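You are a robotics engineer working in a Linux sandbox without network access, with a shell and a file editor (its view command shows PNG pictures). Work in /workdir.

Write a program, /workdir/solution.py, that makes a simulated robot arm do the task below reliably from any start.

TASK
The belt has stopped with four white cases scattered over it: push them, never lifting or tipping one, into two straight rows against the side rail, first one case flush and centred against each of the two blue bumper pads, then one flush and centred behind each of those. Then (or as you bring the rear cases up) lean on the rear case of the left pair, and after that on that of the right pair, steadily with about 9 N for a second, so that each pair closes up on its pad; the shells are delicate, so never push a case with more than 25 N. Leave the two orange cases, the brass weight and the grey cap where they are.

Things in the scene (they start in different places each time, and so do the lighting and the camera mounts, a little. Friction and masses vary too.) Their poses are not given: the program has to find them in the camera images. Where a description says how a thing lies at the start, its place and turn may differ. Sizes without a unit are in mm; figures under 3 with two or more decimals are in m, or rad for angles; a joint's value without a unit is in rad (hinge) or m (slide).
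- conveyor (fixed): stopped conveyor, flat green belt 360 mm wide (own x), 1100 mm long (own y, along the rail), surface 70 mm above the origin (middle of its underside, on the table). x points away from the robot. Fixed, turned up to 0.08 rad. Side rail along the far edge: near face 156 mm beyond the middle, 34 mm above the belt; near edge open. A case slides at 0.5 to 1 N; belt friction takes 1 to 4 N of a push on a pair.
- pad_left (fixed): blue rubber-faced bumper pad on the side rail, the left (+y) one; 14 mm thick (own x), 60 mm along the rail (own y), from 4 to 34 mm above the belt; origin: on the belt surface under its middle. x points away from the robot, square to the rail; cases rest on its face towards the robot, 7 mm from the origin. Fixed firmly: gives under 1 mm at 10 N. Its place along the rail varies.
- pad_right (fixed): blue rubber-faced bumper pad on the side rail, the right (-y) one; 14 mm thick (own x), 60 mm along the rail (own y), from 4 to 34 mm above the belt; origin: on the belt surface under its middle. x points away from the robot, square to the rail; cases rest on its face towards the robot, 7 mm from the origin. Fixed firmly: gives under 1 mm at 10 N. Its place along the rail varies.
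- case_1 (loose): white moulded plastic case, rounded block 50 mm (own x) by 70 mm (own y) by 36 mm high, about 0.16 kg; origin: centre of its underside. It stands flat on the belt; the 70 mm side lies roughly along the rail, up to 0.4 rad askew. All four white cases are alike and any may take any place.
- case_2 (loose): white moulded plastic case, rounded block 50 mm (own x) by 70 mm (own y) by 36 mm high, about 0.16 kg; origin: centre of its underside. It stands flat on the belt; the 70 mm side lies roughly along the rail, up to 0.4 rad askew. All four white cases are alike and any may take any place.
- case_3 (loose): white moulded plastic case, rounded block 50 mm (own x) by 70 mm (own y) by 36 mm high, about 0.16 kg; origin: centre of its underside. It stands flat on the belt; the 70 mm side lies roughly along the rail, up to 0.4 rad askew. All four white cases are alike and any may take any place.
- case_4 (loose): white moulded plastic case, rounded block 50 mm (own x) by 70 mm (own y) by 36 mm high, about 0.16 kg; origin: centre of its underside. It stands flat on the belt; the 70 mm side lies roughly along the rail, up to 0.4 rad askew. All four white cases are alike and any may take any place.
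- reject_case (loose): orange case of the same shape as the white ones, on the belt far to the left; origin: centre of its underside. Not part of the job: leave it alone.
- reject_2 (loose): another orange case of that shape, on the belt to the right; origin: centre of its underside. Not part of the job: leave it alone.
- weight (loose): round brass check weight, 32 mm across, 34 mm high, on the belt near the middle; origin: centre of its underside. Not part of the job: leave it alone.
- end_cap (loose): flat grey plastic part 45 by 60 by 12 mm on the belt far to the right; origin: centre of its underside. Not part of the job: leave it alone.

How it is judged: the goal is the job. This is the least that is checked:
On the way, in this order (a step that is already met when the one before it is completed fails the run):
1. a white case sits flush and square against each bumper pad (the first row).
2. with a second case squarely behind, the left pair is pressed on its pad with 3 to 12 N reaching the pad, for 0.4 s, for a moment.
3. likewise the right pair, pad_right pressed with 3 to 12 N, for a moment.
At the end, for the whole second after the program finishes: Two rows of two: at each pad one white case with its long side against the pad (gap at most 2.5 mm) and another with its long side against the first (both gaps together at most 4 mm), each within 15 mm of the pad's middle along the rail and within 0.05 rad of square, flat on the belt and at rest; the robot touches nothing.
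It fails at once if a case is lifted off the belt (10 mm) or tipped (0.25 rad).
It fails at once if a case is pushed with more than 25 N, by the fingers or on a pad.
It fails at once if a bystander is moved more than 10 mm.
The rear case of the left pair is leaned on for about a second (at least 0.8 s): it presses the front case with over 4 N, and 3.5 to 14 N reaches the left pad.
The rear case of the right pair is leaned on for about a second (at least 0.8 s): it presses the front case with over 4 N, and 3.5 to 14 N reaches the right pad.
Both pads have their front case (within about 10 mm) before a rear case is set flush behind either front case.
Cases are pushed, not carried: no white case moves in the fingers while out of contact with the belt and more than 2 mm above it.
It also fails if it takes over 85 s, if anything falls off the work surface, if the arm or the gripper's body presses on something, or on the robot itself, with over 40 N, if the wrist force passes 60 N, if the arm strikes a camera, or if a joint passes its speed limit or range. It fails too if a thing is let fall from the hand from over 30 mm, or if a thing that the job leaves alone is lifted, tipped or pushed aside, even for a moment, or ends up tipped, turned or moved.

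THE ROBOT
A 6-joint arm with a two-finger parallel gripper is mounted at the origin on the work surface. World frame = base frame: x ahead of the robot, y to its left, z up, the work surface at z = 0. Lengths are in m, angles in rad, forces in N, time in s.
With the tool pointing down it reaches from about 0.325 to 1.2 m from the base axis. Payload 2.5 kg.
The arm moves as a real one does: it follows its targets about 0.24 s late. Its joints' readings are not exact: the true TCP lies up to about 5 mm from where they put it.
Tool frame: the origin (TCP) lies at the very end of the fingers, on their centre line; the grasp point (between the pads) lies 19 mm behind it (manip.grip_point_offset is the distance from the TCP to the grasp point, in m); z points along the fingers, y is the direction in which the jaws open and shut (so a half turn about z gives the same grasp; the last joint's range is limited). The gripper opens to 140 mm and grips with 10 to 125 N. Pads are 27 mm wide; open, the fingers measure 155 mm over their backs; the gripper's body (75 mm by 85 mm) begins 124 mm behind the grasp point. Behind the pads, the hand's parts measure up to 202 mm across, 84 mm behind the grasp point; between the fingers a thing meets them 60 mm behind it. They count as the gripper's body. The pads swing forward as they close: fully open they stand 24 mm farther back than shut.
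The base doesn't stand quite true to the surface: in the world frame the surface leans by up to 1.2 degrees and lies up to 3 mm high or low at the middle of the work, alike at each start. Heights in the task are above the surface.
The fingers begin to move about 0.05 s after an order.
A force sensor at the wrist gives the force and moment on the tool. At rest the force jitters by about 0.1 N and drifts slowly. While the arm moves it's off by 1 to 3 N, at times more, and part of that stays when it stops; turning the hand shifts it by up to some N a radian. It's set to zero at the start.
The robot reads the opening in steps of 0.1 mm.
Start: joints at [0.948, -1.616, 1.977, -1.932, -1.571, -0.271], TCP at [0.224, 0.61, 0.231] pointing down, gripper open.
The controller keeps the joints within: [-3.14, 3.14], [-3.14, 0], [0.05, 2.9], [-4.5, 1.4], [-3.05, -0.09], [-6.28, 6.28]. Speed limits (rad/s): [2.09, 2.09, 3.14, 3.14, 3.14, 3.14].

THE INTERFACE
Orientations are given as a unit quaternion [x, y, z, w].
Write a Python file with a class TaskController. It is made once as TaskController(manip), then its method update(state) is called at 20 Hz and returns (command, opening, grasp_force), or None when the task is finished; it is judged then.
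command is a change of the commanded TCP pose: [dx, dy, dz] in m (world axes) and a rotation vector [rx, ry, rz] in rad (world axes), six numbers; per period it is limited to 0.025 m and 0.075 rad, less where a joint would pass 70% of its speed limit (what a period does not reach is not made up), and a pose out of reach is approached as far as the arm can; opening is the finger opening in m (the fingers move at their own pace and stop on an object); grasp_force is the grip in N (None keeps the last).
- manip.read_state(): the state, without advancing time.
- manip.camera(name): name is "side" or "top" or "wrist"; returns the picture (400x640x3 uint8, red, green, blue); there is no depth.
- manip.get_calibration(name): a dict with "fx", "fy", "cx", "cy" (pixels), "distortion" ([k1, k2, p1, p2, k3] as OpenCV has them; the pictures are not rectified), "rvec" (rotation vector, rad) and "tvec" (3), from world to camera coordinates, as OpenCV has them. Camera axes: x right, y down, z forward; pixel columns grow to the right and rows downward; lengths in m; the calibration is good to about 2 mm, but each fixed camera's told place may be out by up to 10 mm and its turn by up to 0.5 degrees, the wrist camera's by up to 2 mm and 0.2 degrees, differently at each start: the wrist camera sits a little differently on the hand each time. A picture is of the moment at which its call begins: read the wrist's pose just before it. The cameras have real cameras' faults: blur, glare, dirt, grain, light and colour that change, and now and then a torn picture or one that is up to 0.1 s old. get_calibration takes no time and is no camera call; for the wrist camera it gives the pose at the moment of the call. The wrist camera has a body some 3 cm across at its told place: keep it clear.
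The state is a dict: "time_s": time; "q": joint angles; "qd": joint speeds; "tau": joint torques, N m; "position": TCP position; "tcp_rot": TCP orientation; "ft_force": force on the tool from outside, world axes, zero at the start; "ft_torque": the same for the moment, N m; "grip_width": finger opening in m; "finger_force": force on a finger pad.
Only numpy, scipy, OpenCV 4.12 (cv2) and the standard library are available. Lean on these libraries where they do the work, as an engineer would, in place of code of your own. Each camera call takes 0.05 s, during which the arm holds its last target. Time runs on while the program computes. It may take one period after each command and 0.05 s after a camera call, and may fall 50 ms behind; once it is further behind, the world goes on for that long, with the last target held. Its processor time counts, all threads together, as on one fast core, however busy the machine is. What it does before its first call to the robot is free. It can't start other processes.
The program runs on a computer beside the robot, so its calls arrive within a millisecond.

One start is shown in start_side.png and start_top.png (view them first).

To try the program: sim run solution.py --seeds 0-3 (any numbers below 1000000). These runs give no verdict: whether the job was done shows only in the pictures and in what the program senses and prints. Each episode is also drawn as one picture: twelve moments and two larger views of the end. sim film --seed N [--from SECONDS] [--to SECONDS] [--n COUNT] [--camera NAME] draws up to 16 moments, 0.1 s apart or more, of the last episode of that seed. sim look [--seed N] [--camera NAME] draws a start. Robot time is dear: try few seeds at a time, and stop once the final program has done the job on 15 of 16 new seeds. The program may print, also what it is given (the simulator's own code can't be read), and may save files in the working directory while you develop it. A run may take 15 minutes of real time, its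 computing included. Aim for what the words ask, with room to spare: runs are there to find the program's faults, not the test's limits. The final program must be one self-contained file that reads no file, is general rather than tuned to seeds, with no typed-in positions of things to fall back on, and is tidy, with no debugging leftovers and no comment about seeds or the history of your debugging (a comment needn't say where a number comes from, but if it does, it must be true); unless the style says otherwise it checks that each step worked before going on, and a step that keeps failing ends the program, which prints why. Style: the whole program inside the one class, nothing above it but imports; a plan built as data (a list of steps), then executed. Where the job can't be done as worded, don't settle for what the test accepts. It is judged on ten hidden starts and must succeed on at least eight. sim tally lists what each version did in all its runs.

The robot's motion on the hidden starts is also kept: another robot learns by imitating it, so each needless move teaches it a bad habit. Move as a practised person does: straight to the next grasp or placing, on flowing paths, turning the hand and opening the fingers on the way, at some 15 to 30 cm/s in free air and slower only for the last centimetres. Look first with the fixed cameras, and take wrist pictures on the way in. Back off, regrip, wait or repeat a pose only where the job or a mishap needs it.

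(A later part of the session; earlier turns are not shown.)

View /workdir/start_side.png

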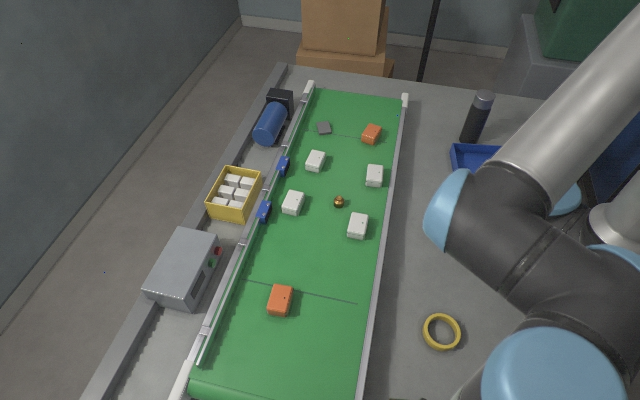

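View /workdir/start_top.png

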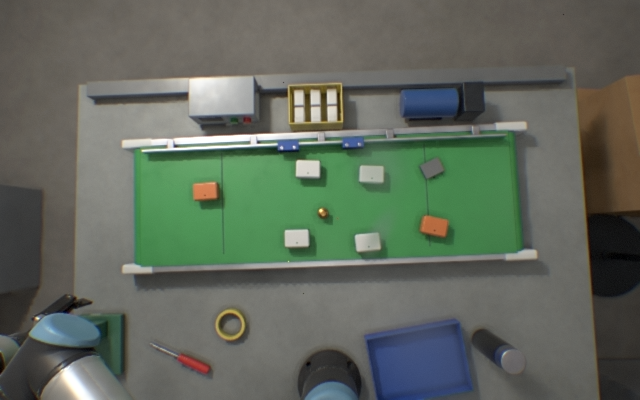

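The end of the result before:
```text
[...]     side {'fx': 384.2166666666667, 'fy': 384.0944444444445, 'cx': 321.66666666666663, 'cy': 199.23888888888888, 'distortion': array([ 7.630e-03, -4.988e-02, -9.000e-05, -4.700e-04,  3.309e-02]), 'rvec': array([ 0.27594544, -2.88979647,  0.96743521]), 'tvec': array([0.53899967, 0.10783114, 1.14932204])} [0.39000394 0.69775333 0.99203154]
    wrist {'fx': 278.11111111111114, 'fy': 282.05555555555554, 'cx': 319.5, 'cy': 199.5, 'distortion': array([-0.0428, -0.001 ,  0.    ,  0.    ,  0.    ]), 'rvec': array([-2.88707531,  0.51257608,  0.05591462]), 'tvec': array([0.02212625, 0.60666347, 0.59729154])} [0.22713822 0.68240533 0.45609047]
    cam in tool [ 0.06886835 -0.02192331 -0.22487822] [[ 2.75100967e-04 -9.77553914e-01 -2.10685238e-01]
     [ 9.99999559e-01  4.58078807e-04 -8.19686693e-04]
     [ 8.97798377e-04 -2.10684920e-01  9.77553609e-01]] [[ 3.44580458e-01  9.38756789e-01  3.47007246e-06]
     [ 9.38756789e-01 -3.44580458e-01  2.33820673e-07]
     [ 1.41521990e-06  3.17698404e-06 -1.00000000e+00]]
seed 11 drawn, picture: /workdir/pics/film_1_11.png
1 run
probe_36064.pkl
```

```bash
cd /workdir; python3 -c "
import cv2,numpy as np,pickle
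from scipy.spatial.transform import Rotation as R
np.set_printoptions(precision=4,suppress=True)
L,S=pickle.load(open('d/probe_36064.pkl','rb'))
w=[l[3] for l in L if l[0]=='wrist'][1:]+[l[3] for l in L if l[0]=='side'][-3:]+[l[3] for l in L if l[0]=='top'][-3:-2]
cv2.imwrite('m.png',np.vstack([np.hstack(w[i:i+3]) for i in range(0,9,3)])[...,::-1])
for n,st,c,im in L:
  if n=='wrist':
    r=R.from_quat(st['tcp_rot']);Rc=R.from_rotvec(c['rvec']); C=-Rc.inv().apply(c['tvec']);print(r.inv().apply(C-st['position']),st['position'],st['grip_width'])
for st,p in S[1:110:2]: print(round(st['time_s'],2),p,st['position'],st['ft_force'],st['grip_width'])
"
```

View /workdir/m.png

```text
[ 0.0689 -0.0219 -0.2249] [0.224  0.6102 0.2312] 0.13999999999999999
[ 0.0689 -0.0219 -0.2249] [0.45 0.3  0.23] 0.034944
[ 0.0689 -0.0219 -0.2249] [0.5    0.1001 0.2   ] 0.034944
[ 0.0689 -0.0219 -0.2249] [0.58  0.09  0.135] 0.034944
[ 0.0689 -0.0219 -0.2249] [ 0.58  -0.09   0.135] 0.034944
[ 0.0689 -0.0219 -0.2249] [ 0.58  -0.09   0.135] 0.0
0.35 [0.2243 0.6098 0.2312] [0.224  0.6102 0.2312] [-0.0782  0.0458 -0.0945] 0.13999999999999999
0.45 [0.2263 0.607  0.2312] [0.2241 0.6101 0.2312] [ 0.093  -0.0378 -0.3253] 0.117712
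0.55 [0.2303 0.6015 0.2312] [0.2248 0.6092 0.2312] [-0.1263  0.2163 -0.3636] 0.092736
0.65 [0.236  0.5937 0.2311] [0.2267 0.6065 0.2312] [-0.2105  0.7158 -0.4244] 0.067648
0.75 [0.2433 0.5837 0.2311] [0.2302 0.6017 0.2312] [-0.3163  0.1448 -0.2683] 0.042672
0.85 [0.252  0.5718 0.2311] [0.2354 0.5947 0.2312] [ 0.15   -0.169   0.3937] 0.035056
0.95 [0.2619 0.5582 0.231 ] [0.2421 0.5856 0.2312] [-0.1113 -0.1771  0.0442] 0.034944
1.05 [0.2728 0.5432 0.231 ] [0.2503 0.5746 0.2311] [-0.8545  0.4471  0.1824] 0.034944
1.15 [0.2846 0.527  0.2309] [0.2597 0.5618 0.2311] [-0.6127  0.0242 -0.7052] 0.034944
1.25 [0.2971 0.5099 0.2308] [0.2702 0.5475 0.2311] [-1.1113  1.1976 -0.1744] 0.034944
1.35 [0.3101 0.492  0.2308] [0.2817 0.532  0.231 ] [-0.9298 -0.0046 -0.4937] 0.034944
1.45 [0.3235 0.4737 0.2307] [0.2939 0.5154 0.231 ] [-0.2752 -0.8673 -0.371 ] 0.034944
1.55 [0.337  0.4551 0.2306] [0.3066 0.498  0.2309] [-1.1449  0.5248  0.0128] 0.034944
1.65 [0.3505 0.4365 0.2305] [0.3198 0.48   0.2308] [-1.1337  0.6982 -0.1291] 0.034944
1.75 [0.3639 0.4182 0.2305] [0.3331 0.4618 0.2308] [-0.7296  0.8679  0.6654] 0.034944
1.85 [0.3769 0.4003 0.2304] [0.3465 0.4434 0.2307] [-0.7427 -0.1907  0.3437] 0.034944
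1.95 [0.3894 0.3832 0.2303] [0.3598 0.4252 0.2306] [-1.2365  0.6269 -0.0287] 0.034944
2.05 [0.4012 0.367  0.2303] [0.3728 0.4074 0.2305] [-1.3142  0.5428 -0.0671] 0.034944
2.15 [0.4121 0.352  0.2302] [0.3853 0.3902 0.2304] [-0.5541  0.4685 -0.5169] 0.034944
2.25 [0.422  0.3384 0.2302] [0.3971 0.3738 0.2303] [-1.6302  0.3502  0.3825] 0.034944
2.35 [0.4307 0.3265 0.2301] [0.4081 0.3586 0.2303] [-0.4693  0.4095 -0.1935] 0.034944
2.45 [0.438  0.3165 0.2301] [0.4181 0.3447 0.2302] [-1.0739  0.4675  0.6874] 0.034944
2.55 [0.4437 0.3087 0.23  ] [0.427  0.3323 0.2301] [-1.204   0.749   0.7488] 0.034944
2.65 [0.4477 0.3032 0.23  ] [0.4346 0.3218 0.2301] [-0.7028  0.7842  0.2138] 0.034944
2.75 [0.4497 0.3004 0.23  ] [0.4406 0.3133 0.2301] [-1.458   1.1718  0.0352] 0.034944
2.85 [0.45 0.3  0.23] [0.445  0.3071 0.23  ] [-1.2294  0.7999  0.4273] 0.034944
2.95 [0.45 0.3  0.23] [0.4477 0.3033 0.23  ] [-1.2465  1.0483  0.6348] 0.034944
3.05 [0.45 0.3  0.23] [0.449  0.3015 0.23  ] [-1.4561  1.4311  0.3111] 0.034944
3.15 [0.45 0.3  0.23] [0.4496 0.3006 0.23  ] [-1.5215  1.5004 -0.0048] 0.034944
3.25 [0.45 0.3  0.23] [0.4498 0.3003 0.23  ] [-1.8321  1.313  -0.1752] 0.034944
3.35 [0.45 0.3  0.23] [0.4499 0.3001 0.23  ] [-1.822   1.2812 -0.1009] 0.034944
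3.45 [0.45 0.3  0.23] [0.45   0.3001 0.23  ] [-1.6867  1.3936  0.0917] 0.034944
3.7 [0.4502 0.2993 0.2299] [0.45 0.3  0.23] [-1.8017  1.3352  0.015 ] 0.034944
3.8 [0.4514 0.2944 0.2292] [0.4501 0.2998 0.23  ] [-1.6192  1.5051 -0.2519] 0.034944
3.9 [0.4537 0.2852 0.2278] [0.4505 0.2982 0.2297] [-1.5848  2.0771 -0.324 ] 0.034944
4.0 [0.4569 0.2724 0.2259] [0.4516 0.2937 0.2291] [-1.2302  2.0232  0.4767] 0.034944
4.1 [0.4608 0.2568 0.2235] [0.4537 0.2857 0.2279] [-1.6049  1.4093 -0.1325] 0.034944
4.2 [0.4652 0.2391 0.2209] [0.4566 0.2744 0.2262] [-2.2904  2.1443 -0.7115] 0.034944
4.3 [0.47   0.2199 0.218 ] [0.4603 0.2602 0.2241] [-2.0378  1.9987 -1.3192] 0.034944
4.4 [0.475 0.2   0.215] [0.4645 0.2437 0.2216] [-1.2933  2.092   0.3476] 0.034944
4.5 [0.48   0.1801 0.212 ] [0.4692 0.2256 0.2189] [-1.8533  1.0999  0.1489] 0.034944
4.6 [0.4848 0.1609 0.2091] [0.474  0.2065 0.216 ] [-2.2541  2.2376  0.2422] 0.034944
4.7 [0.4892 0.1432 0.2065] [0.4789 0.1872 0.2131] [-1.919   1.3686 -0.4153] 0.034944
4.8 [0.4931 0.1276 0.2041] [0.4836 0.1684 0.2103] [-1.5708  1.6846  0.3828] 0.034944
4.9 [0.4963 0.1148 0.2022] [0.488  0.1507 0.2076] [-2.0096  1.541  -0.1702] 0.034944
5.0 [0.4986 0.1056 0.2008] [0.4918 0.1349 0.2052] [-1.4798 -0.2194  0.0739] 0.034944
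5.1 [0.4998 0.1007 0.2001] [0.495  0.1216 0.2032] [-2.2934  0.8131  0.4116] 0.034944
5.2 [0.5 0.1 0.2] [0.4974 0.1117 0.2017] [-1.2466  1.0646  0.0025] 0.034944
5.3 [0.5 0.1 0.2] [0.4988 0.1055 0.2008] [-1.572   1.0758  0.036 ] 0.034944
5.4 [0.5 0.1 0.2] [0.4995 0.1025 0.2003] [-1.4076  1.2067  0.3547] 0.034944
5.5 [0.5 0.1 0.2] [0.4998 0.1011 0.2001] [-1.6628  1.3825 -0.0155] 0.034944
5.6 [0.5 0.1 0.2] [0.4999 0.1005 0.2001] [-1.7909  1.24    0.138 ] 0.034944
5.7 [0.5 0.1 0.2] [0.5    0.1002 0.2   ] [-1.7911  1.0764  0.1992] 0.034944
5.8 [0.5 0.1 0.2] [0.5    0.1001 0.2   ] [-1.467   1.1985  0.1907] 0.034944
6.05 [0.5006 0.0999 0.1995] [0.5 0.1 0.2] [-1.4739  1.4693  0.3175] 0.034944
```

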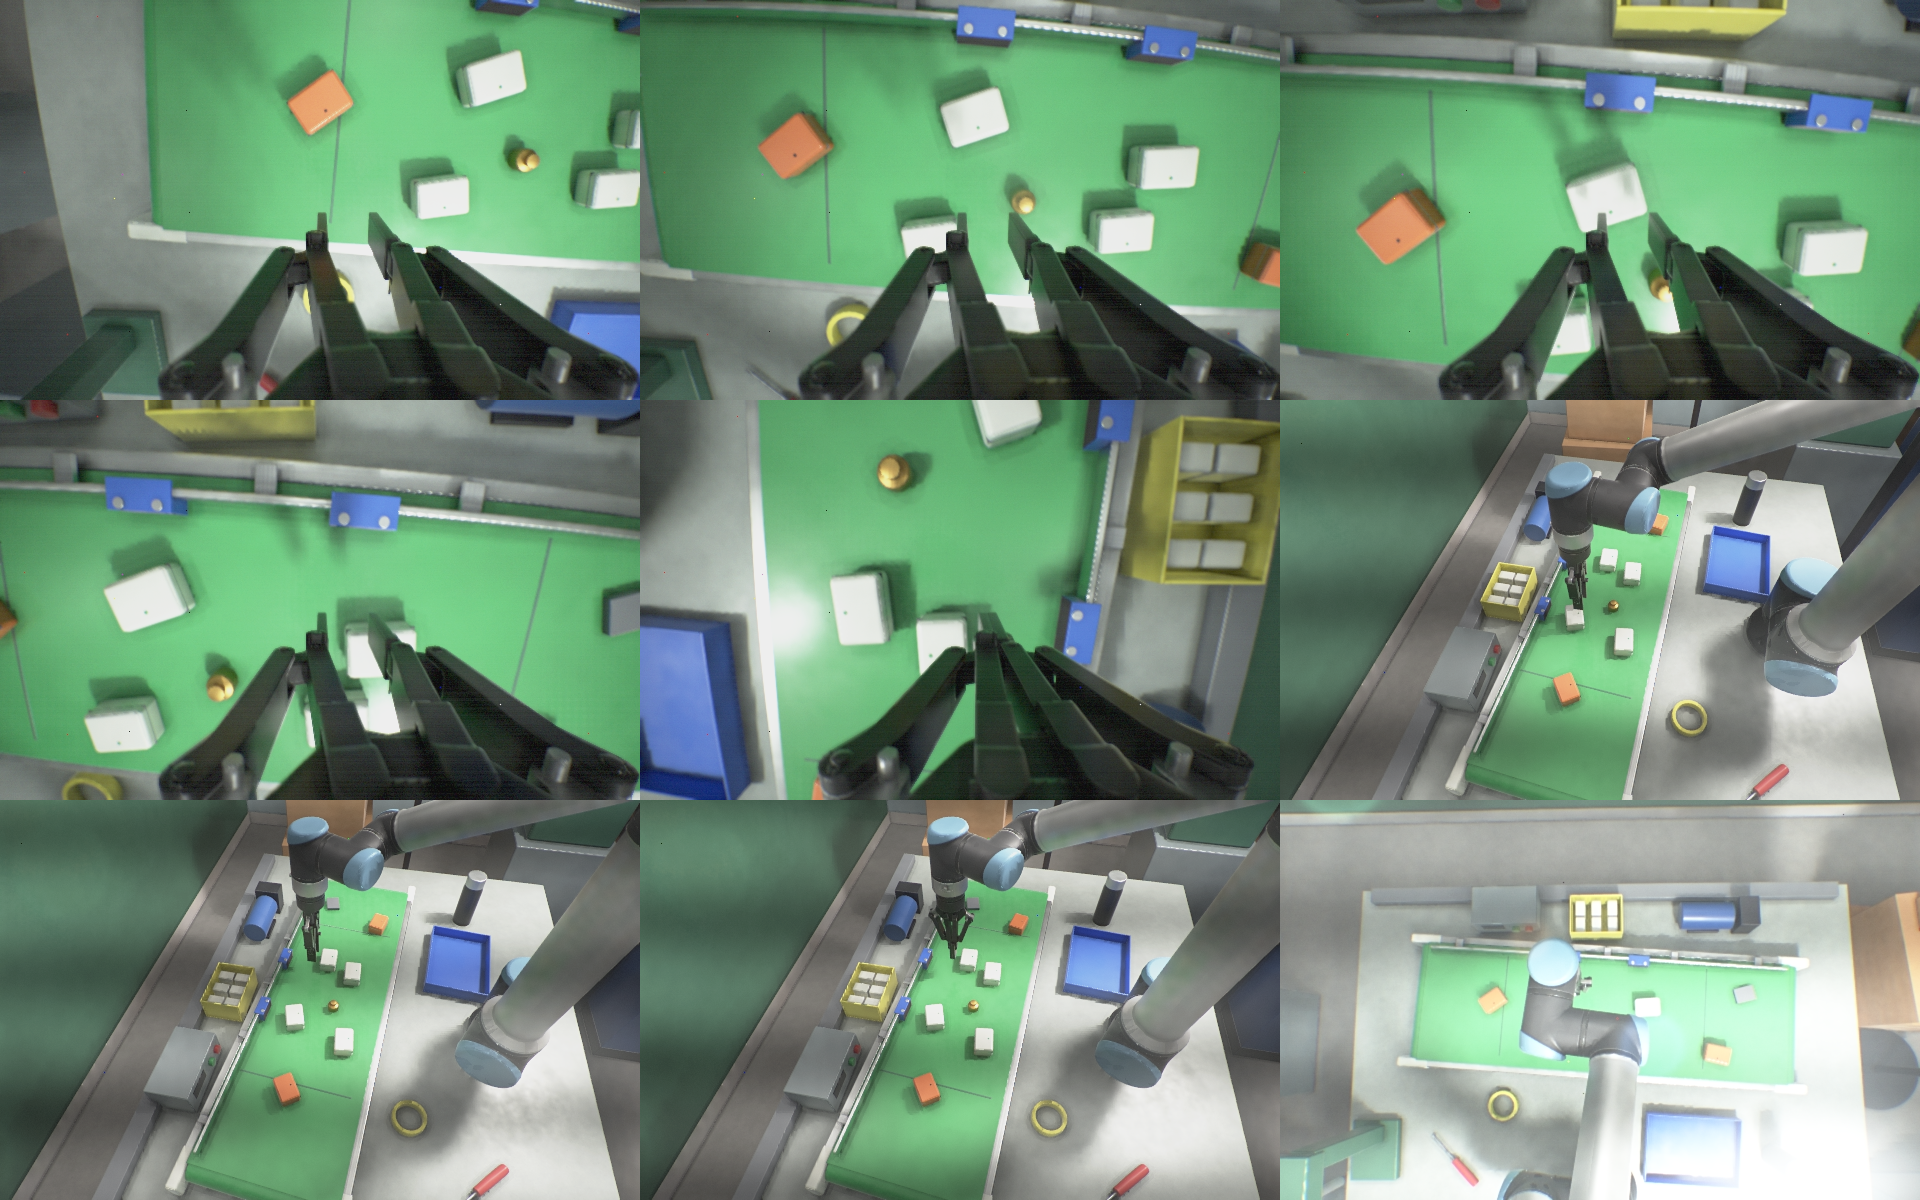

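```bash
cd /workdir; python3 -c "
import cv2,numpy as np,pickle
L,S=pickle.load(open('d/probe_36064.pkl','rb'))
w=[l[3] for l in L if l[0]=='wrist'][1:]
s=[l[3] for l in L if l[0]=='side']
z=lambda a:cv2.resize(a,(960,750),interpolation=cv2.INTER_CUBIC)
cv2.imwrite('m.png',np.vstack([np.hstack([z(w[1][10:260,280:600]),z(w[2][50:300,280:600])]),np.hstack([z(w[3][60:360,60:444]),z(s[-1][70:195,240:400])])])[...,::-1])
"; for s in $(seq 12 59); do sim look --seed $s --camera top >/dev/null; done; ls pics | wc -l
```

View /workdir/m.png

```text
62
```

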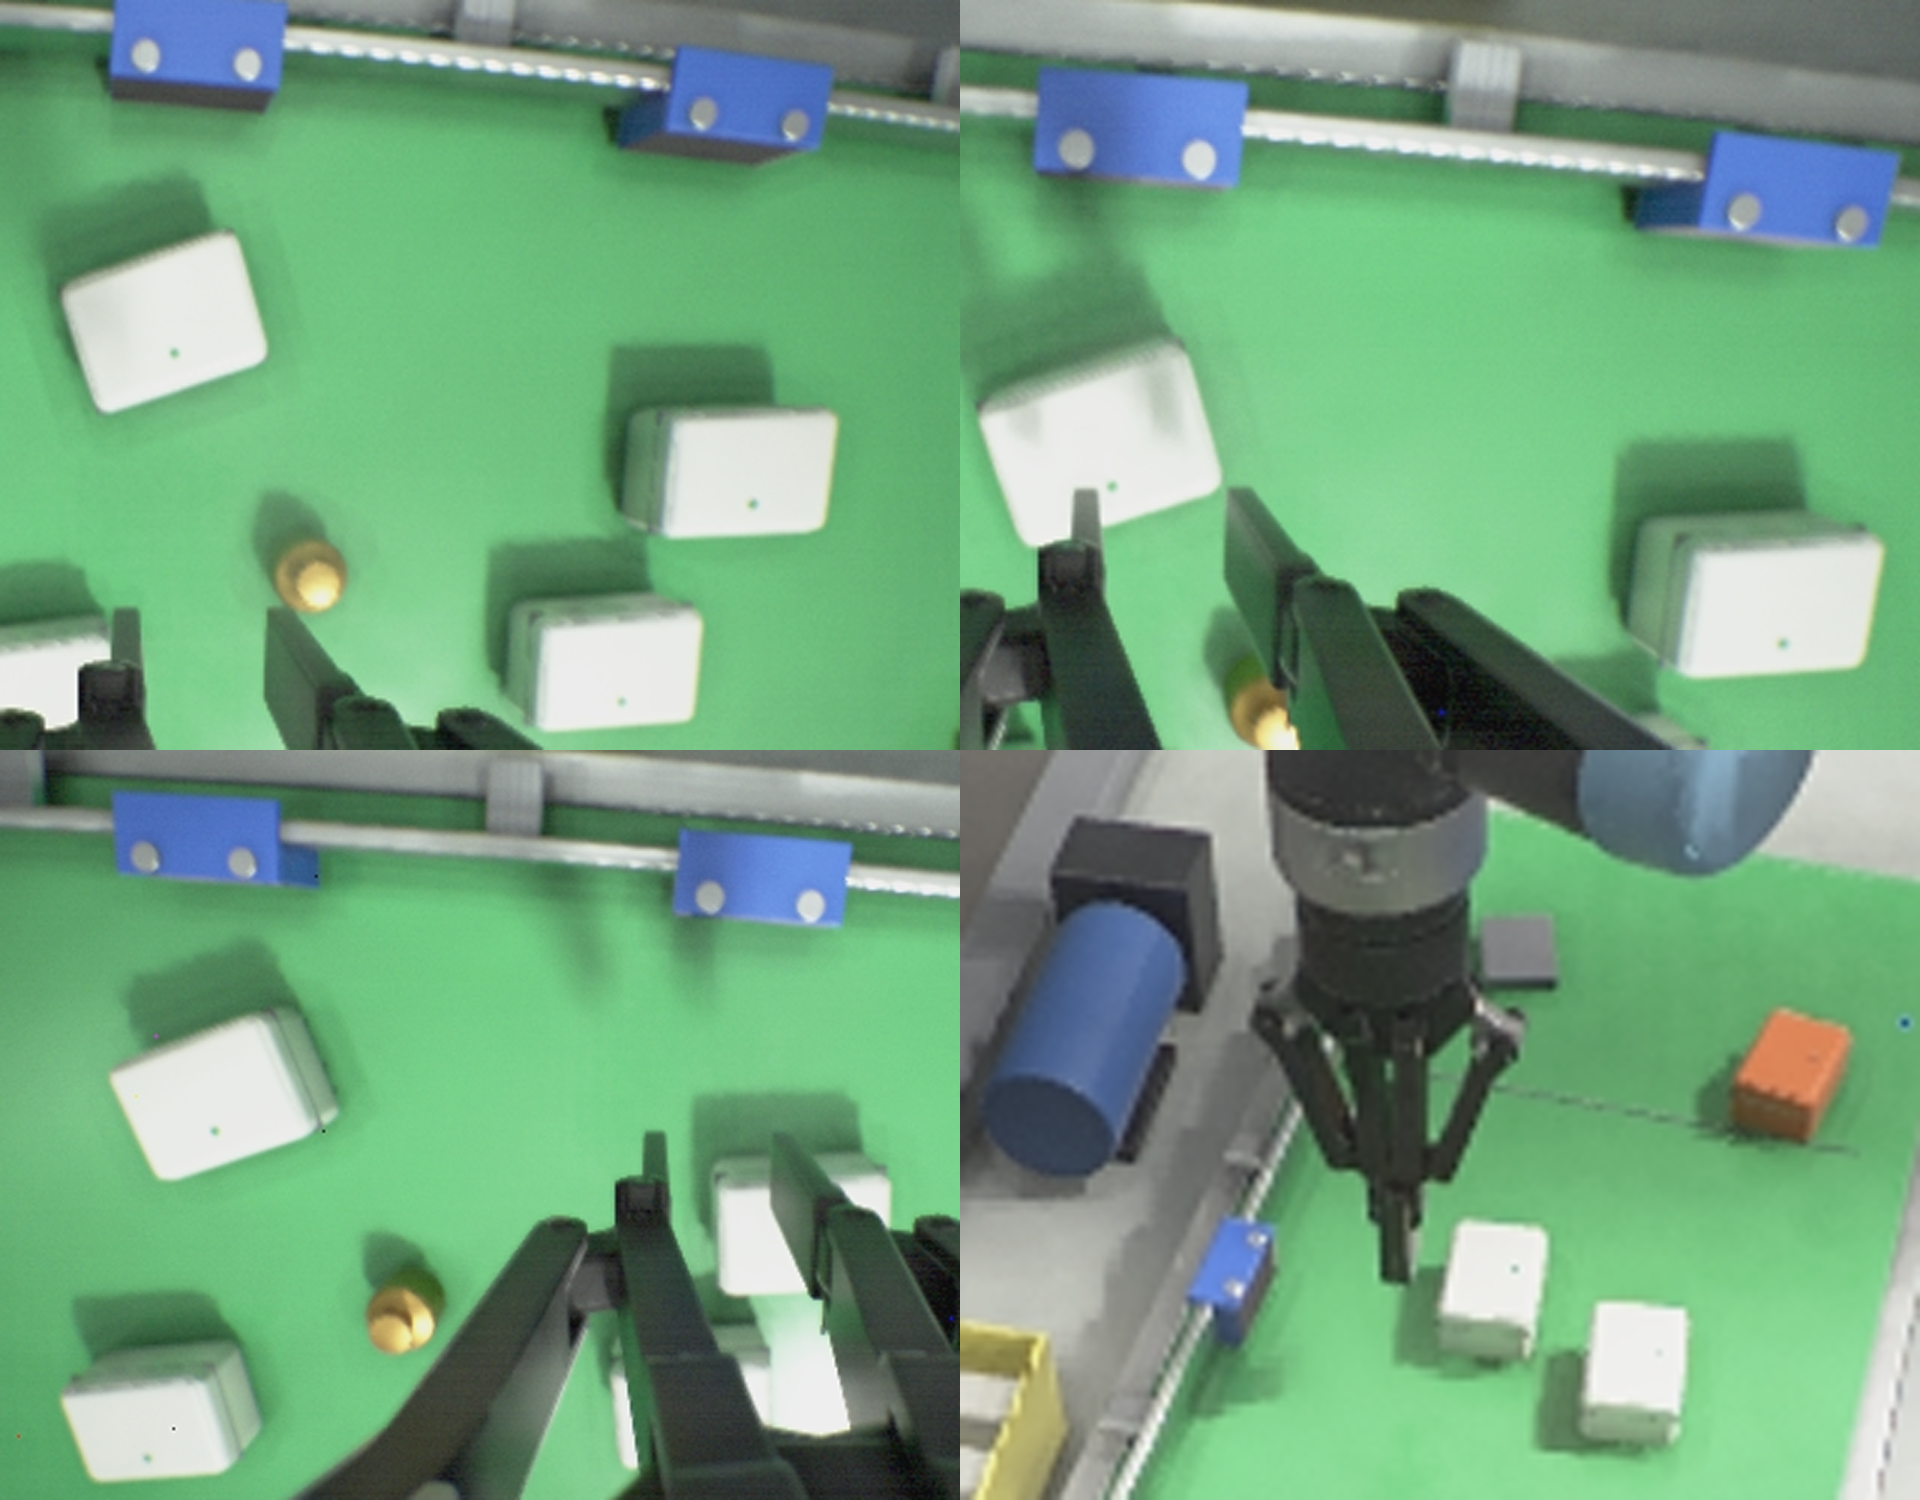

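```bash
cd /workdir; cat > vis.py <<'E'
import cv2,numpy as np,pickle
from scipy.optimize import least_squares
np.set_printoptions(precision=4,suppress=True,linewidth=200)
def project(c,P):
    Q=P@cv2.Rodrigues(np.asarray(c['rvec'],float))[0].T+c['tvec']
    x,y=Q[...,0]/Q[...,2],Q[...,1]/Q[...,2]; r=x*x+y*y
    k1,k2,p1,p2,k3=c['distortion']; g=1+r*(k1+r*(k2+r*k3))
    return (c['fx']*(x*g+2*p1*x*y+p2*(r+2*x*x))+c['cx']).astype('f4'),(c['fy']*(y*g+2*p2*x*y+p1*(r+2*y*y))+c['cy']).astype('f4')
def sample(im,c,xy,z):
    u,v=project(c,np.concatenate([xy,np.full(xy.shape[:-1]+(1,),z)],-1)); return cv2.remap(im,u,v,cv2.INTER_LINEAR).astype('f4')
def survey(im,c):
    g=np.stack(np.meshgrid(np.arange(.2,.95,.002),np.arange(-.65,.65,.002)),-1)
    o=cv2.GaussianBlur(sample(im,c,g,.106),(0,0),1); r,gr,b=o[...,0],o[...,1],o[...,2]
    green=gr-np.maximum(r,b); m=(green>.35*np.percentile(green,85)).astype('u1')
    m=cv2.morphologyEx(m,cv2.MORPH_OPEN,np.ones((5,5)))
    cs=max(cv2.findContours(m,cv2.RETR_EXTERNAL,cv2.CHAIN_APPROX_SIMPLE)[0],key=cv2.contourArea)
    belt=cv2.fillConvexPoly(np.zeros_like(m),cv2.convexHull(cs),1)
    inner=cv2.erode(belt,np.ones((5,5))); outer=cv2.dilate(belt,np.ones((31,31)))
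    def blobs(mask,k):
        mask=cv2.morphologyEx(mask.astype('u1'),cv2.MORPH_OPEN,cv2.getStructuringElement(cv2.MORPH_ELLIPSE,(k,k)))
        out=[]
        for q in cv2.findContours(mask,cv2.RETR_EXTERNAL,cv2.CHAIN_APPROX_NONE)[0]:
            (x,y),(w,h),a=cv2.minAreaRect(g[q[:,0,1],q[:,0,0]].astype('f4')*1000)
            if a>45: a-=90; w,h=h,w
            out.append([x,y,np.radians(a),w+2,h+2])
        return np.array(out)
    w=np.minimum(r,b); bg=cv2.medianBlur(np.where(m,w,np.median(w[m>0])).astype('u1'),51); pk=cv2.dilate(w,np.ones((15,15)))
    W=blobs((w-bg>.55*(pk-bg))&(w-bg>25)&(green<.5*np.median(green[m>0]))&(inner>0),15)
    B=blobs((b-np.maximum(r,gr)>20)&(outer>0),3)
    O=blobs((r-b>25)&(r-gr>-5)&(inner>0),3)
    return o,W,B,O
if __name__=='__main__':
    L,S=pickle.load(open('d/probe_36064.pkl','rb')); c=L[0][2]; out=[]
    for s in range(60):
        im=cv2.imread(f'pics/look_{s+1 if s<12 else s+2}.png')[...,::-1].copy()
        o,W,B,O=survey(im,c)
        W=W[(W[:,4]>60)&(abs(W[:,1])<270)]; B=B[(B[:,4]>45)&(B[:,4]<75)]
        if len(W)!=4 or len(B)!=2 or len(O)!=3: print(s,'BAD',W,B,O); continue
        B=B[np.argsort(-B[:,1])]; d=B[0,:2]-B[1,:2]; a=np.arctan2(-d[0],d[1]); Rm=np.array([[np.cos(a),-np.sin(a)],[np.sin(a),np.cos(a)]])
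        mid=B[:,:2].mean(0)-Rm@[15,0]; f=lambda X:np.c_[(X[:,:2]-mid)@Rm,X[:,2]-a]
        w=f(W); w=w[np.argsort(-w[:,1])]; h=np.linalg.norm(d)/2; t=f'{s:2d} a{a:5.2f} h{h:4.0f} '
        for k,y in((w[:2],h),(w[2:],-h)):
            for q in k[np.argsort(-k[:,0])]: t+=f'| {-q[0]-25:4.0f} {q[1]-y:4.0f} {q[2]:5.2f} '
        O=O[np.argsort(O[:,4])]
        print(t,f(O)[0,:2].round(),mid.round(),W[:,3:].mean(0).round()); out.append((s,W,B,O))
    pickle.dump(out,open('d/layouts.pkl','wb'))
E
python3 vis.py
```

```text
 0 a-0.09 h  99 |   44  -28 -0.06 |  180   59  0.21 |   53   45  0.33 |  221  -56 -0.23  [-153.   31.] [683.   5.] [51. 71.]
 1 a 0.08 h 103 |   79  -46 -0.08 |  197  -11  0.42 |   53  -30 -0.28 |  156   31  0.08  [-194.   15.] [670.  55.] [50. 69.]
 2 a-0.10 h  98 |   44  -59 -0.37 |  207   22  0.29 |  102   23  0.29 |  237  -72 -0.02  [-181.  -11.] [669.  -2.] [49. 69.]
 3 a-0.01 h 103 |   74   29  0.08 |  205   34 -0.16 |   28   44 -0.24 |  234   -8  0.47  [-202.  -11.] [680. -38.] [49. 69.]
 4 a-0.09 h  94 |   59   16  0.44 |  211   29  0.09 |  119   28 -0.33 |  249  -31 -0.29  [-195.   13.] [675. -10.] [49. 68.]
5 BAD [[543.0001 181.       0.4636  51.1935  70.8709]
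 [436.548  169.7945  -0.3588  50.455   71.2884]
 [504.027  -37.8378  -0.1651  50.0045  69.4036]
 [603.4    -40.8      0.4636  50.2991  70.8709]] [[711. 132.   0.  44.  74.]] [[ 646.816   363.488    -0.1799   56.739    76.7741]
 [ 425.        2.        0.       24.       26.    ]
 [ 447.5001 -233.5       0.3218   54.4938   79.1596]]
 6 a-0.04 h 107 |  109   11  0.04 |  216  -36  0.04 |   56   65  0.54 |  208  -36  0.04  [-179.    2.] [669.   1.] [49. 68.]
 7 a-0.08 h 105 |   69  -26 -0.39 |  231   33  0.47 |   82   41  0.32 |  217   12  0.20  [-169.   -1.] [681.  24.] [50. 70.]
 8 a 0.01 h  98 |   61   20  0.24 |  185   -0 -0.18 |  107  -48 -0.17 |  210  -82 -0.12  [-181.   -4.] [674.  64.] [50. 69.]
 9 a 0.06 h 104 |   58   11  0.07 |  203   13  0.41 |   50   21  0.26 |  203   -2  0.19  [-204.  -20.] [680.  14.] [50. 71.]
10 a-0.09 h  85 |   78   -3  0.09 |  208   26 -0.11 |   69   -0  0.34 |  244  -31  0.24  [-222.  -18.] [705. -11.] [50. 70.]
11 a-0.07 h 101 |   60    2  0.40 |  212   43  0.20 |   97  -33  0.07 |  181    3  0.07  [-178.   34.] [660.  -3.] [52. 71.]
12 BAD [[ 431.1     223.7       0.3218   49.4342   70.3052]
 [ 551.2354  114.9412   -0.245    49.537    70.395 ]
 [ 511.0385  -65.1923    0.1974   49.8523   69.0717]
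 [ 402.4001 -100.8      -0.3218   48.8017   67.7754]] [[691. 136.   0.  36.  66.]
 [677. -41.   0.  36.  64.]] [[ 630.2473  421.5955   -0.5586   57.9679   88.4958]
 [ 425.      259.        0.3218   12.1193    5.7947]
 [ 464.6      45.8       0.4636   27.9384   29.7272]
 [ 420.     -238.        0.       54.       78.    ]]
13 a-0.04 h  97 |  107   42  0.28 |  196   21  0.04 |  131  -20 -0.13 |  230   11  0.25  [-214.   -3.] [689.  49.] [48. 68.]
14 a 0.03 h  98 |  117   63  0.20 |  214   35 -0.15 |  111    4 -0.13 |  224 -101 -0.03  [-208.  -15.] [702.  17.] [49. 68.]
15 BAD [[ 475.42    215.06      0.1419   49.2347   69.8823]
 [ 592.9811  142.566     0.2783   48.7026   68.4825]
 [ 548.7406  -89.2048   -0.1171   49.087    68.249 ]
 [ 413.     -116.        0.       48.       66.    ]] [[711.9824  94.7706  -0.0768  38.6609  68.5726]
 [695.7822 -74.1782  -0.0997  39.0154  66.8764]] [[ 606.3846  425.9231   -0.1974   57.697    85.9377]
 [ 474.0769  250.6154    0.1974   18.0815    7.099 ]
 [ 499.       14.        0.       28.       30.    ]
 [ 417.2296 -305.4754   -0.0907   57.9511   79.6797]]
16 a-0.01 h  86 |   92   65 -0.12 |  221   11  0.29 |   59  -30  0.01 |  217  -20  0.14  [-213.  -20.] [663. -10.] [49. 69.]
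17 a-0.04 h 105 |  119    2 -0.42 |  202   46 -0.42 |   76   28 -0.20 |  222    4 -0.42  [-184.  -19.] [690. -47.] [50. 69.]
18 a-0.09 h 104 |   89  -49  0.09 |  274   55 -0.01 |   56   31 -0.29 |  194  -48 -0.23  [-211.   10.] [692.  -0.] [49. 70.]
19 a-0.07 h  94 |   40  -38 -0.04 |  200   13  0.31 |   42   28  0.07 |  237  -42  0.34  [-173.  -38.] [667.  58.] [49. 69.]
20 a-0.01 h  92 |   52   -1 -0.22 |  211    9 -0.39 |   87   44  0.30 |  212  -38  0.01  [-193.  -10.] [681.  15.] [49. 68.]
21 a-0.06 h 104 |   42  -46  0.24 |  176   62 -0.26 |   46   39 -0.18 |  202  -18  0.17  [-196.   12.] [673.  40.] [49. 69.]
22 a 0.02 h 107 |  104    1  0.39 |  249   19 -0.02 |   56  -60  0.15 |  243    2  0.50  [-188.   21.] [677. -12.] [50. 70.]
23 a-0.10 h 102 |   70  -15  0.26 |  198   25 -0.28 |   50  -16 -0.25 |  185   12  0.42  [-161.    7.] [694.  14.] [48. 68.]
24 BAD [[ 436.6027  115.274    -0.3588   48.5824   68.9475]
 [ 535.6471   72.4118    0.245    49.0519   68.9398]
 [ 564.5246 -160.2296   -0.0907   49.0786   70.8072]
 [ 416.6    -169.2      -0.3218   48.1693   69.6727]] [[ 684.   83.    0.   30.   60.]
 [ 678. -106.    0.   30.   62.]] [[ 703.5001  522.5001    0.7854    7.6569    9.0711]
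 [ 626.7081  407.8029    0.3488   62.3176   82.4805]
 [ 422.6001  138.2      -0.4636    8.261    27.9384]
 [ 412.7648  114.0588   -0.245     6.3656   14.1268]
 [ 480.      -32.        0.       26.       30.    ]
 [ 563.     -194.        0.       40.       10.    ]
 [ 404.8832 -200.3212   -0.3488   43.18     12.594 ]
 [ 409.2192 -278.9178   -0.4266   57.6151   82.1123]]
25 a-0.00 h  97 |   88  -12  0.00 |  218  -22 -0.38 |   77   -0  0.09 |  181  -40 -0.26  [-216.  -34.] [684. -33.] [48. 67.]
26 a-0.00 h 102 |   73  -27  0.46 |  246   71 -0.21 |   60   40  0.00 |  179   -6  0.46  [-179.   20.] [679. -18.] [49. 69.]
27 BAD [[ 450.7828  183.2082    0.343    49.2216   69.6709]
 [ 638.0311   99.4646   -0.0666   49.2285   70.1155]
 [ 619.6757 -146.9459   -0.1651   49.6757   69.0748]
 [ 486.     -166.        0.       46.       66.    ]] [[ 718.   80.    0.   38.   66.]
 [ 707. -109.    0.   36.   68.]] [[ 590.24    345.32     -0.6435   59.2      82.8   ]
 [ 434.3103  213.7241    0.3805   38.0249   10.9134]
 [ 542.        4.        0.       30.       26.    ]
 [ 467.0001 -196.        0.7854    6.2426    6.2426]
 [ 462.0001 -275.        0.7854   59.9828   79.7817]]
28 a-0.09 h  90 |   65    7 -0.23 |  206   12 -0.23 |   78   24 -0.11 |  170  -75  0.09  [-172.  -10.] [667.  20.] [48. 69.]
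29 BAD [[448.7555 172.166   -0.1326  49.4468  69.9322]
 [558.      89.       0.      50.      68.    ]
 [544.353  -77.5883  -0.245   50.9922  69.91  ]
 [429.2    -79.6      0.3218  50.0666  69.0403]] [[ 681.   77.    0.   32.   60.]
 [ 676. -115.    0.   30.   60.]] [[ 694.0001  530.0001    0.7854    7.6569    7.6569]
 [ 536.4482  395.6207   -0.3805   59.5655   87.7912]
 [ 688.      166.        0.        6.       22.    ]
 [ 444.2154  174.7231   -0.1244   51.862    68.9788]
 [ 557.3319   90.0221    0.0666   49.8937   68.652 ]
 [ 494.5001   15.5       0.7854   33.1127   28.8701]
 [ 542.6196  -80.6164   -0.2311   51.8161   73.0022]
 [ 425.4     -83.2       0.3218   50.6991   72.2026]
 [ 397.     -313.        0.       60.       84.    ]]
30 a 0.04 h 104 |   97    1  0.28 |  219   39  0.55 |   90   51  0.24 |  259  -61  0.18  [-192.   20.] [659.  22.] [50. 70.]
31 a-0.03 h  93 |   79  -27 -0.49 |  157   31 -0.17 |   67  -52  0.03 |  187   16  0.26  [-192.   12.] [671. -22.] [50. 68.]
32 BAD [[ 385.8308  214.6461   -0.1244   43.6757   71.2114]
 [ 586.9446  153.0031   -0.0555   50.3699   69.1187]
 [ 443.7     -64.1      -0.1419   48.3862   69.0337]
 [ 535.2191 -141.0506   -0.2268   49.8201   69.7577]] [[703. 136.   0.  32.  62.]
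 [701. -79.   0.  32.  64.]] [[ 714.0001  566.0001    0.7854    4.8284    4.8284]
 [ 588.6117  445.247     0.2187   57.1003   76.1902]
 [ 500.       12.        0.       26.       26.    ]
 [ 474.0943 -266.8302    0.2783   55.5706   80.5702]]
33 a-0.07 h  98 |   66  -16 -0.21 |  229  -16 -0.18 |  138    3  0.07 |  208  -91 -0.15  [-206.  -17.] [695.  -4.] [50. 70.]
34 BAD [[ 410.5946  180.4324    0.1651   48.0317   69.7324]
 [ 545.2     130.6       0.4636   47.6158   68.1876]
 [ 550.7     -77.1       0.3218   48.1693   67.7754]
 [ 433.4312 -116.7706    0.2915   47.9757   67.5153]] [[677. 146.   0.  32.  62.]
 [675. -42.   0.  32.  62.]] [[ 525.96    428.72     -0.1419   58.8514   87.1357]
 [ 406.3759  184.5369    0.1747   52.0502   72.9044]
 [ 543.1514  134.0046    0.4939   50.3582   71.6249]
 [ 472.        0.        0.       30.       30.    ]
 [ 548.3174  -78.005     0.3059   51.3855   67.6466]
 [ 429.5321 -117.4404    0.2915   50.8491   69.2394]
 [ 430.9434 -268.3019    0.2783   58.5925   81.1197]
 [ 626.6    -327.8      -0.4636   15.4164   10.0498]
 [ 620.8903 -361.0122    0.1107   32.2582   10.3928]
 [ 678.0001 -480.0001    0.7854    4.8284    4.8284]]
35 a 0.08 h  86 |   51   59 -0.27 |  238    3 -0.30 |   73  -68 -0.54 |  195  -52  0.46  [-231.    3.] [669.  14.] [51. 71.]
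36 a-0.04 h 103 |   47   52  0.16 |  169   87  0.33 |  114    5 -0.13 |  218  -49  0.04  [-195.   -5.] [674.  12.] [50. 69.]
37 a 0.04 h 104 |   98  -37 -0.16 |  206   84  0.65 |   82   -6 -0.36 |  236  -79 -0.18  [-195.  -21.] [674.   6.] [52. 72.]
38 a-0.01 h  92 |   96   11  0.10 |  242   40  0.12 |   83   44 -0.34 |  197   19  0.39  [-226.   27.] [695. -30.] [49. 69.]
39 a-0.04 h  98 |   64  -29  0.04 |  161   40 -0.42 |   88   24  0.04 |  180   21  0.24  [-264.   -0.] [677.  28.] [48. 67.]
40 a-0.07 h 100 |   42   -9 -0.18 |  199   -3 -0.20 |  103   42 -0.07 |  215    6 -0.12  [-202.  -18.] [671.  13.] [50. 70.]
41 a 0.04 h  96 |   88   46  0.42 |  204   -7 -0.25 |   82   -7  0.22 |  258  -18 -0.19  [-219.   -2.] [705.  44.] [50. 70.]
42 a-0.01 h 107 |   78  -50 -0.37 |  189   -1  0.17 |   59  -24  0.25 |  194  -34  0.01  [-182.  -29.] [699.  27.] [49. 69.]
43 a 0.03 h  97 |   51   -2  0.40 |  227  101  0.37 |   64   42 -0.03 |  201  -57 -0.44  [-173.  -18.] [687. -23.] [51. 70.]
44 a 0.10 h 101 |  121   40 -0.21 |  209   80  0.07 |   47   17 -0.10 |  271  -61  0.04  [-188.   12.] [658.  13.] [49. 69.]
45 a 0.04 h 101 |  118  -17 -0.04 |  263   41 -0.32 |   62   32 -0.21 |  262  -57 -0.20  [-233.    1.] [685.  16.] [51. 71.]
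46 a 0.02 h  89 |   61  -11  0.30 |  248   53  0.07 |  104  -16 -0.02 |  194  -56 -0.25  [-206.    1.] [707. -22.] [50. 69.]
47 a-0.05 h 102 |   88  -13 -0.04 |  204  -16 -0.38 |   59   22 -0.38 |  175  -43 -0.20  [-167.  -28.] [697.  15.] [49. 69.]
48 BAD [[ 454.0362  124.7014   -0.343    50.2979   70.6126]
 [ 574.5347  117.6535    0.0997   49.9608   70.4586]
 [ 561.      -94.        0.       48.       70.    ]
 [ 430.7538 -152.9692   -0.1244   49.3813   71.2114]] [[ 702.  118.    0.   34.   62.]
 [ 701. -100.    0.   32.   62.]] [[ 614.7692  338.8461   -0.1974   59.6581   87.8989]
 [ 450.3     126.9      -0.3218   46.2719   69.6727]
 [ 574.5731  119.8415    0.1107   49.9273   66.492 ]
 [ 482.        8.        0.       30.       34.    ]
 [ 561.      -99.        0.       52.       72.    ]
 [ 427.1791 -157.662    -0.1067   50.295    74.0874]
 [ 422.7    -278.9      -0.3218   59.5534   85.4841]]
49 a 0.03 h  97 |   94    8 -0.22 |  213    4 -0.17 |  134  -57  0.04 |  236  -63 -0.62  [-192.  -13.] [670.   2.] [49. 70.]
50 a 0.07 h 106 |   61    6  0.30 |  264   44 -0.23 |  122   38 -0.31 |  254  -21  0.44  [-214.  -10.] [691.  57.] [50. 71.]
51 BAD [[417.3211 142.8832  -0.3488  47.9644  69.1525]
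 [559.6058 113.1235   0.0768  49.245   68.4192]
 [585.6227 -48.3208  -0.2783  49.8015  67.6583]
 [421.1162 -95.4357   0.2606  48.5081  68.7346]] [[ 698.   76.    0.   34.   62.]
 [ 685. -110.    0.   32.   62.]] [[ 734.      509.        0.        6.       24.    ]
 [ 623.0001  374.        0.1651   63.814    85.1859]
 [ 728.0635  401.996    -0.0637   13.2537  174.4151]
 [ 717.7868  267.0152   -0.0713    9.1247   80.0868]
 [ 714.      194.        0.        6.       18.    ]
 [ 711.      157.        0.        8.       28.    ]
 [ 412.9     147.7      -0.3218   41.8447   61.4508]
 [ 560.0449  115.2379    0.0588   49.2125   67.4163]
 [ 495.        1.        0.       32.       32.    ]
 [ 587.1115  -49.9767   -0.2573   49.9465   69.1862]
 [ 417.701   -97.8434    0.3029   46.6219   70.4839]
 [ 402.4706 -337.8824    0.245    59.2384   84.4621]
 [ 568.0001 -406.0001    0.7854    4.8284    4.8284]
 [ 581.0001 -409.0001   -0.245    16.0671    6.3656]]
52 BAD [[ 403.0616  224.5077    0.1244   48.8851   71.2114]
 [ 544.6     136.2      -0.4636   47.6158   70.8709]
 [ 405.5685  -51.6183   -0.2606   48.1216   67.704 ]
 [ 574.7798 -114.7339   -0.2915   49.1251   69.2394]] [[693. 130.   0.  32.  62.]
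 [677. -68.   0.  32.  62.]] [[ 611.1035  347.7586   -0.3805   57.7086   86.3057]
 [ 397.8919  258.6487    0.1651   42.7709   11.8639]
 [ 453.       62.        0.       28.       30.    ]
 [ 380.      -74.        0.7854    4.8284    4.8284]
 [ 405.9189 -316.5135    0.1651   58.2245   79.9251]]
53 a 0.08 h  98 |   61    1  0.38 |  193   -9  0.30 |   84  -21  0.32 |  222  -13  0.04  [-156.  -36.] [682.  67.] [50. 70.]
54 a 0.01 h  91 |   94   16  0.27 |  178   83 -0.28 |  100   51  0.09 |  248  -35  0.11  [-182.   28.] [683.  23.] [51. 71.]
55 a-0.06 h 101 |  104   31 -0.18 |  213    7 -0.40 |   80  -21 -0.04 |  196    7  0.49  [-165.  -34.] [701.  37.] [50. 68.]
56 a 0.06 h  97 |   97  -23  0.19 |  173   71 -0.22 |   68  -37  0.15 |  187  -53  0.19  [-195.   33.] [691. -17.] [53. 72.]
57 a-0.02 h  96 |   51   56  0.48 |  252  103  0.19 |   58   49  0.02 |  196  -55 -0.06  [-203.    8.] [683. -18.] [50. 69.]
58 a-0.07 h  86 |   35   55 -0.25 |  214   -7 -0.17 |   71   30  0.27 |  188  -35  0.07  [-170.   24.] [655.  15.] [50. 69.]
59 a-0.05 h  87 |  115  -37  0.14 |  240   42  0.24 |  104  -58 -0.32 |  231  -10 -0.17  [-184.  -41.] [682.  51.] [50. 70.]
```

```bash
cd /workdir; cat > vis2.py <<'E'
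from vis import *
from scipy.ndimage import gaussian_filter1d
def rot(a): return np.array([[np.cos(a),-np.sin(a)],[np.sin(a),np.cos(a)]])
def locate(im,c,pose,half,ch,z):
    res=.0015; n=((half+.03)/res).astype(int)
    g=np.stack(np.meshgrid(np.arange(-n[0],n[0]+1),np.arange(-n[1],n[1]+1)),-1)*res
    d=(abs(g)-half).max(-1)[16:-16,16:-16]; t=(-d*np.exp(-(d/.003)**2)).astype('f4'); t[t<0]*=-t[t>0].sum()/t[t<0].sum(); t/=t[t>0].sum()
    best=(-1e9,)
    for a in pose[2]+np.array([-.1,0,.1]):
        _,v,_,l=cv2.minMaxLoc(cv2.matchTemplate(sample(im,c,pose[:2]+g@rot(a).T,z)@ch,t,cv2.TM_CCORR))
        if v>best[0]: best=v,np.r_[pose[:2]+rot(a)@(np.array(l)-16)*res,a]
    p=best[1]; C=-cv2.Rodrigues(c['rvec'])[0].T@c['tvec']
    N=np.repeat([[1,0],[-1,0],[0,1],[0,-1]],11,0); P=(N+N[:,::-1]*np.tile(np.linspace(-.75,.75,11),4)[:,None])*half
    s=np.linspace(-.006,.006,61)
    for it in range(2):
        pr=sample(im,c,p[:2]+(P[:,None]+N[:,None]*s[:,None])@rot(p[2]).T,z)@ch
        gr=-gaussian_filter1d(pr,4,order=1); e=s[gr.argmax(1)]
        J=np.c_[N,P[:,0]*N[:,1]-P[:,1]*N[:,0]]
        x=np.linalg.lstsq(J,e,rcond=None)[0]; p=p+np.r_[rot(p[2])@x[:2],x[2]]
    facing=(((C[:2]-p[:2])@rot(p[2])-P)*N).sum(1)/(C[2]-z)
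    return p,best[0],np.median(e.reshape(4,-1),1)*1000,e.reshape(4,-1).std(1)*1000,facing[::11],C
L,S=pickle.load(open('d/probe_36064.pkl','rb'))
o,W,B,O=survey(L[0][3],L[0][2]); print(W,B)
for X,half,ch in((W,[.025,.035],[.5,0,.5]),(B,[.015,.03],[0,-1,1])):
  for w in X:
    print()
    for n,st,c,im in L[:1]+[l for l in L[6:] if l[0]=='wrist']:
        p,v,e,sd,f,C=locate(im,c,w[:3]*[.001,.001,1],np.array(half),np.array(ch,'f4'),.105)
        if v>25: print(n,(p*1000).round(1),round(v),e.round(1),sd.round(1),f.round(2))
t=np.array([s['time_s'] for s,p in S[1:]]); cmd=np.array([p[1] for s,p in S[1:]]); y=np.array([s['position'][1] for s,p in S[1:]])
from scipy.signal import lfilter
def f(x):
    T=np.arange(0,3.45,.001); u=cmd[np.clip(np.searchsorted(t,T),0,len(t)-1)]-y[0]; u=np.interp(T-x[0],T,u)
    for k in x[1:]: a=np.exp(-.001/k); u=lfilter([1-a],[1,-a],u)
    return np.interp(t[:62],T,u)+y[0]-y[:62]
r=least_squares(f,[.08,.1,.05],diff_step=.02);print(r.x,abs(r.fun).max())
E
python3 vis2.py
```

```text
[[ 434.3847  158.9231    0.1244   52.11     71.7075]
 [ 583.2     106.4       0.3218   51.3315   69.0403]
 [ 447.      -85.        0.       52.       72.    ]
 [ 529.     -128.        0.       52.       70.    ]
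 [ 401.     -321.        0.       32.       40.    ]
 [ 566.     -411.        0.       38.       48.    ]] [[ 682.5862   96.9655   -0.0588   36.4111   65.0675]
 [ 667.6238 -104.7624   -0.0997   36.0303   65.2844]]

top [434.7 159.3 136.8] 70 [0.4 0.8 1.  1. ] [0.6 0.6 0.6 0.5] [-0.06  0.02 -0.17  0.11]
wrist [444.9 162.3 130. ] 70 [-1.  -1.8 -1.2 -1.2] [1.  0.1 0.4 0.1] [ 0.2  -0.34  0.33 -0.53]
wrist [444.  155.6 164.8] 39 [-1.6  0.   0.2 -0.8] [1.4 3.8 1.6 2.8] [ 0.29 -0.45 -0.28  0.06]
wrist [450.7 158.   25.8] 39 [-2.  -1.4  0.8 -0.4] [2.4 1.8 3.1 1.2] [ 0.67 -0.87 -0.34  0.06]
wrist [447.3 150.8 152.7] 67 [-3.4 -2.6 -0.8 -1. ] [1.  0.4 0.3 1.3] [ 0.55 -0.75 -1.11  0.83]

top [583.3 106.8 316.3] 85 [ 1.4  1.4 -0.4 -0.2] [0.4 0.4 0.4 0.4] [-0.19  0.15 -0.07  0.01]
wrist [591.6 108.7 306.8] 94 [-0.6 -0.6 -0.8 -0.8] [0.9 0.2 0.2 0.2] [-0.09 -0.06  0.54 -0.74]
wrist [592.  105.5 308.3] 90 [-0.4 -0.4 -1.2 -1. ] [0.3 0.1 0.1 0.1] [-0.13 -0.02 -0.04 -0.18]
wrist [593.5 105.1 327.6] 74 [-2.8 -1.2 -1.2 -1.2] [2.2 2.1 0.2 0.2] [ 0.12 -0.31 -0.18 -0.09]
wrist [592.9 100.7 334.5] 85 [-0.8 -1.  -1.  -1. ] [1.  0.4 0.2 0.2] [-0.11 -0.09 -0.83  0.56]
wrist [592.   95.5 320.5] 37 [-6.  -0.4 -6.  -3.4] [3.8 2.8 0.  0.2] [-0.37  0.17 -0.53  0.25]

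top [447.4 -85.   77. ] 60 [1.  1.  0.4 0. ] [0.6 0.6 0.7 0.6] [-0.05  0.    0.05 -0.11]
wrist [456.1 -80.   95.9] 87 [-2.6 -2.   0.2  0. ] [1.1 0.4 0.9 1.8] [ 0.22 -0.36  1.03 -1.23]
wrist [456.8 -82.1  77.1] 66 [-3.2 -2.  -1.  -1.4] [1.2 0.2 0.5 0.3] [ 0.32 -0.48  0.5  -0.72]
wrist [460.2 -86.9  79. ] 52 [-4.6 -2.  -1.8 -1.8] [0.4 0.8 0.5 0.7] [ 0.31 -0.5   0.09 -0.36]

top [ 529.4 -127.6   44.6] 79 [0.4 0.8 0.2 0. ] [0.6 0.7 0.4 0.7] [-0.12  0.08  0.09 -0.15]
wrist [ 537.3 -125.3   53.2] 81 [-2.  -1.6 -1.  -1. ] [1.3 0.1 0.4 0.2] [ 0.06 -0.22  0.66 -0.88]
wrist [ 539.  -124.5   56. ] 69 [-3.2 -2.2 -0.8 -0.8] [1.3 0.1 0.3 0.2] [ 0.38 -0.58  0.76 -1.04]
wrist [ 538.2 -130.2   86.7] 41 [-2.6 -2.2 -0.2 -0.6] [1.4 3.2 0.6 3. ] [ 0.36 -0.55  0.07 -0.34]
wrist [ 542.1 -129.9  141.5] 44 [-0.4 -1.2 -0.2 -1. ] [2.8 1.5 1.2 3.5] [ 0.02 -0.22  0.28 -0.55]

top [ 391.9 -325.8 -223.1] 26 [0.8 1.4 0.8 0.8] [0.8 0.7 0.5 0.6] [-0.07  0.02  0.26 -0.32]


top [680.5  97.1 -55.9] 46 [1.6 1.6 2.  1.6] [0.4 0.9 0.8 1. ] [-0.24  0.22 -0.12  0.07]
wrist [683.3  93.9 -43.7] 28 [-6.  -3.6 -6.  -6. ] [0.  0.6 2.  2.1] [-0.54  0.46  0.54 -0.72]
wrist [687.7  94.8 -75.4] 80 [ 0.  -0.2  0.4  0.4] [0.2 0.1 0.2 0.2] [-0.42  0.33 -0.04 -0.15]
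wrist [688.3  94.8 -75.8] 89 [-0.4 -0.4  0.4  0.4] [0.1 0.2 0.2 0.3] [-0.22  0.1  -0.06 -0.17]
wrist [688.   93.6 -78.8] 88 [-0.6 -0.6  0.6  0.6] [0.1 0.2 0.1 0.2] [-0.16  0.04 -0.76  0.53]
wrist [690.2  86.4 -40.3] 30 [-0.4 -0.4 -6.  -3.4] [2.8 2.9 0.  2.3] [-0.56  0.44 -0.56  0.32]

top [ 666.  -104.8  -87.4] 45 [1.4 2.  1.8 1.4] [0.8 1.  0.7 0.4] [-0.24  0.22  0.05 -0.1 ]
wrist [ 672.5 -106.5  -74.9] 73 [-0.2 -0.2  0.6  0.6] [0.1 0.2 0.2 0.1] [-0.42  0.33  0.59 -0.78]
wrist [ 673.2 -106.4  -70. ] 88 [-0.6 -0.6  0.8  0.8] [0.2 0.3 0.1 0.1] [-0.21  0.1   0.73 -0.97]
wrist [ 672.7 -107.4  -75.2] 92 [-0.4 -0.6  0.4  0.4] [0.2 0.2 0.3 0.3] [-0.16  0.05  0.03 -0.26]
wrist [ 675.4 -107.9 -113. ] 68 [ 0.   0.2 -0.8 -0.6] [0.4 0.5 0.2 2.3] [-0.55  0.44  0.17 -0.4 ]
[0.0849 0.1251 0.0529] 0.00033464362482638066
```

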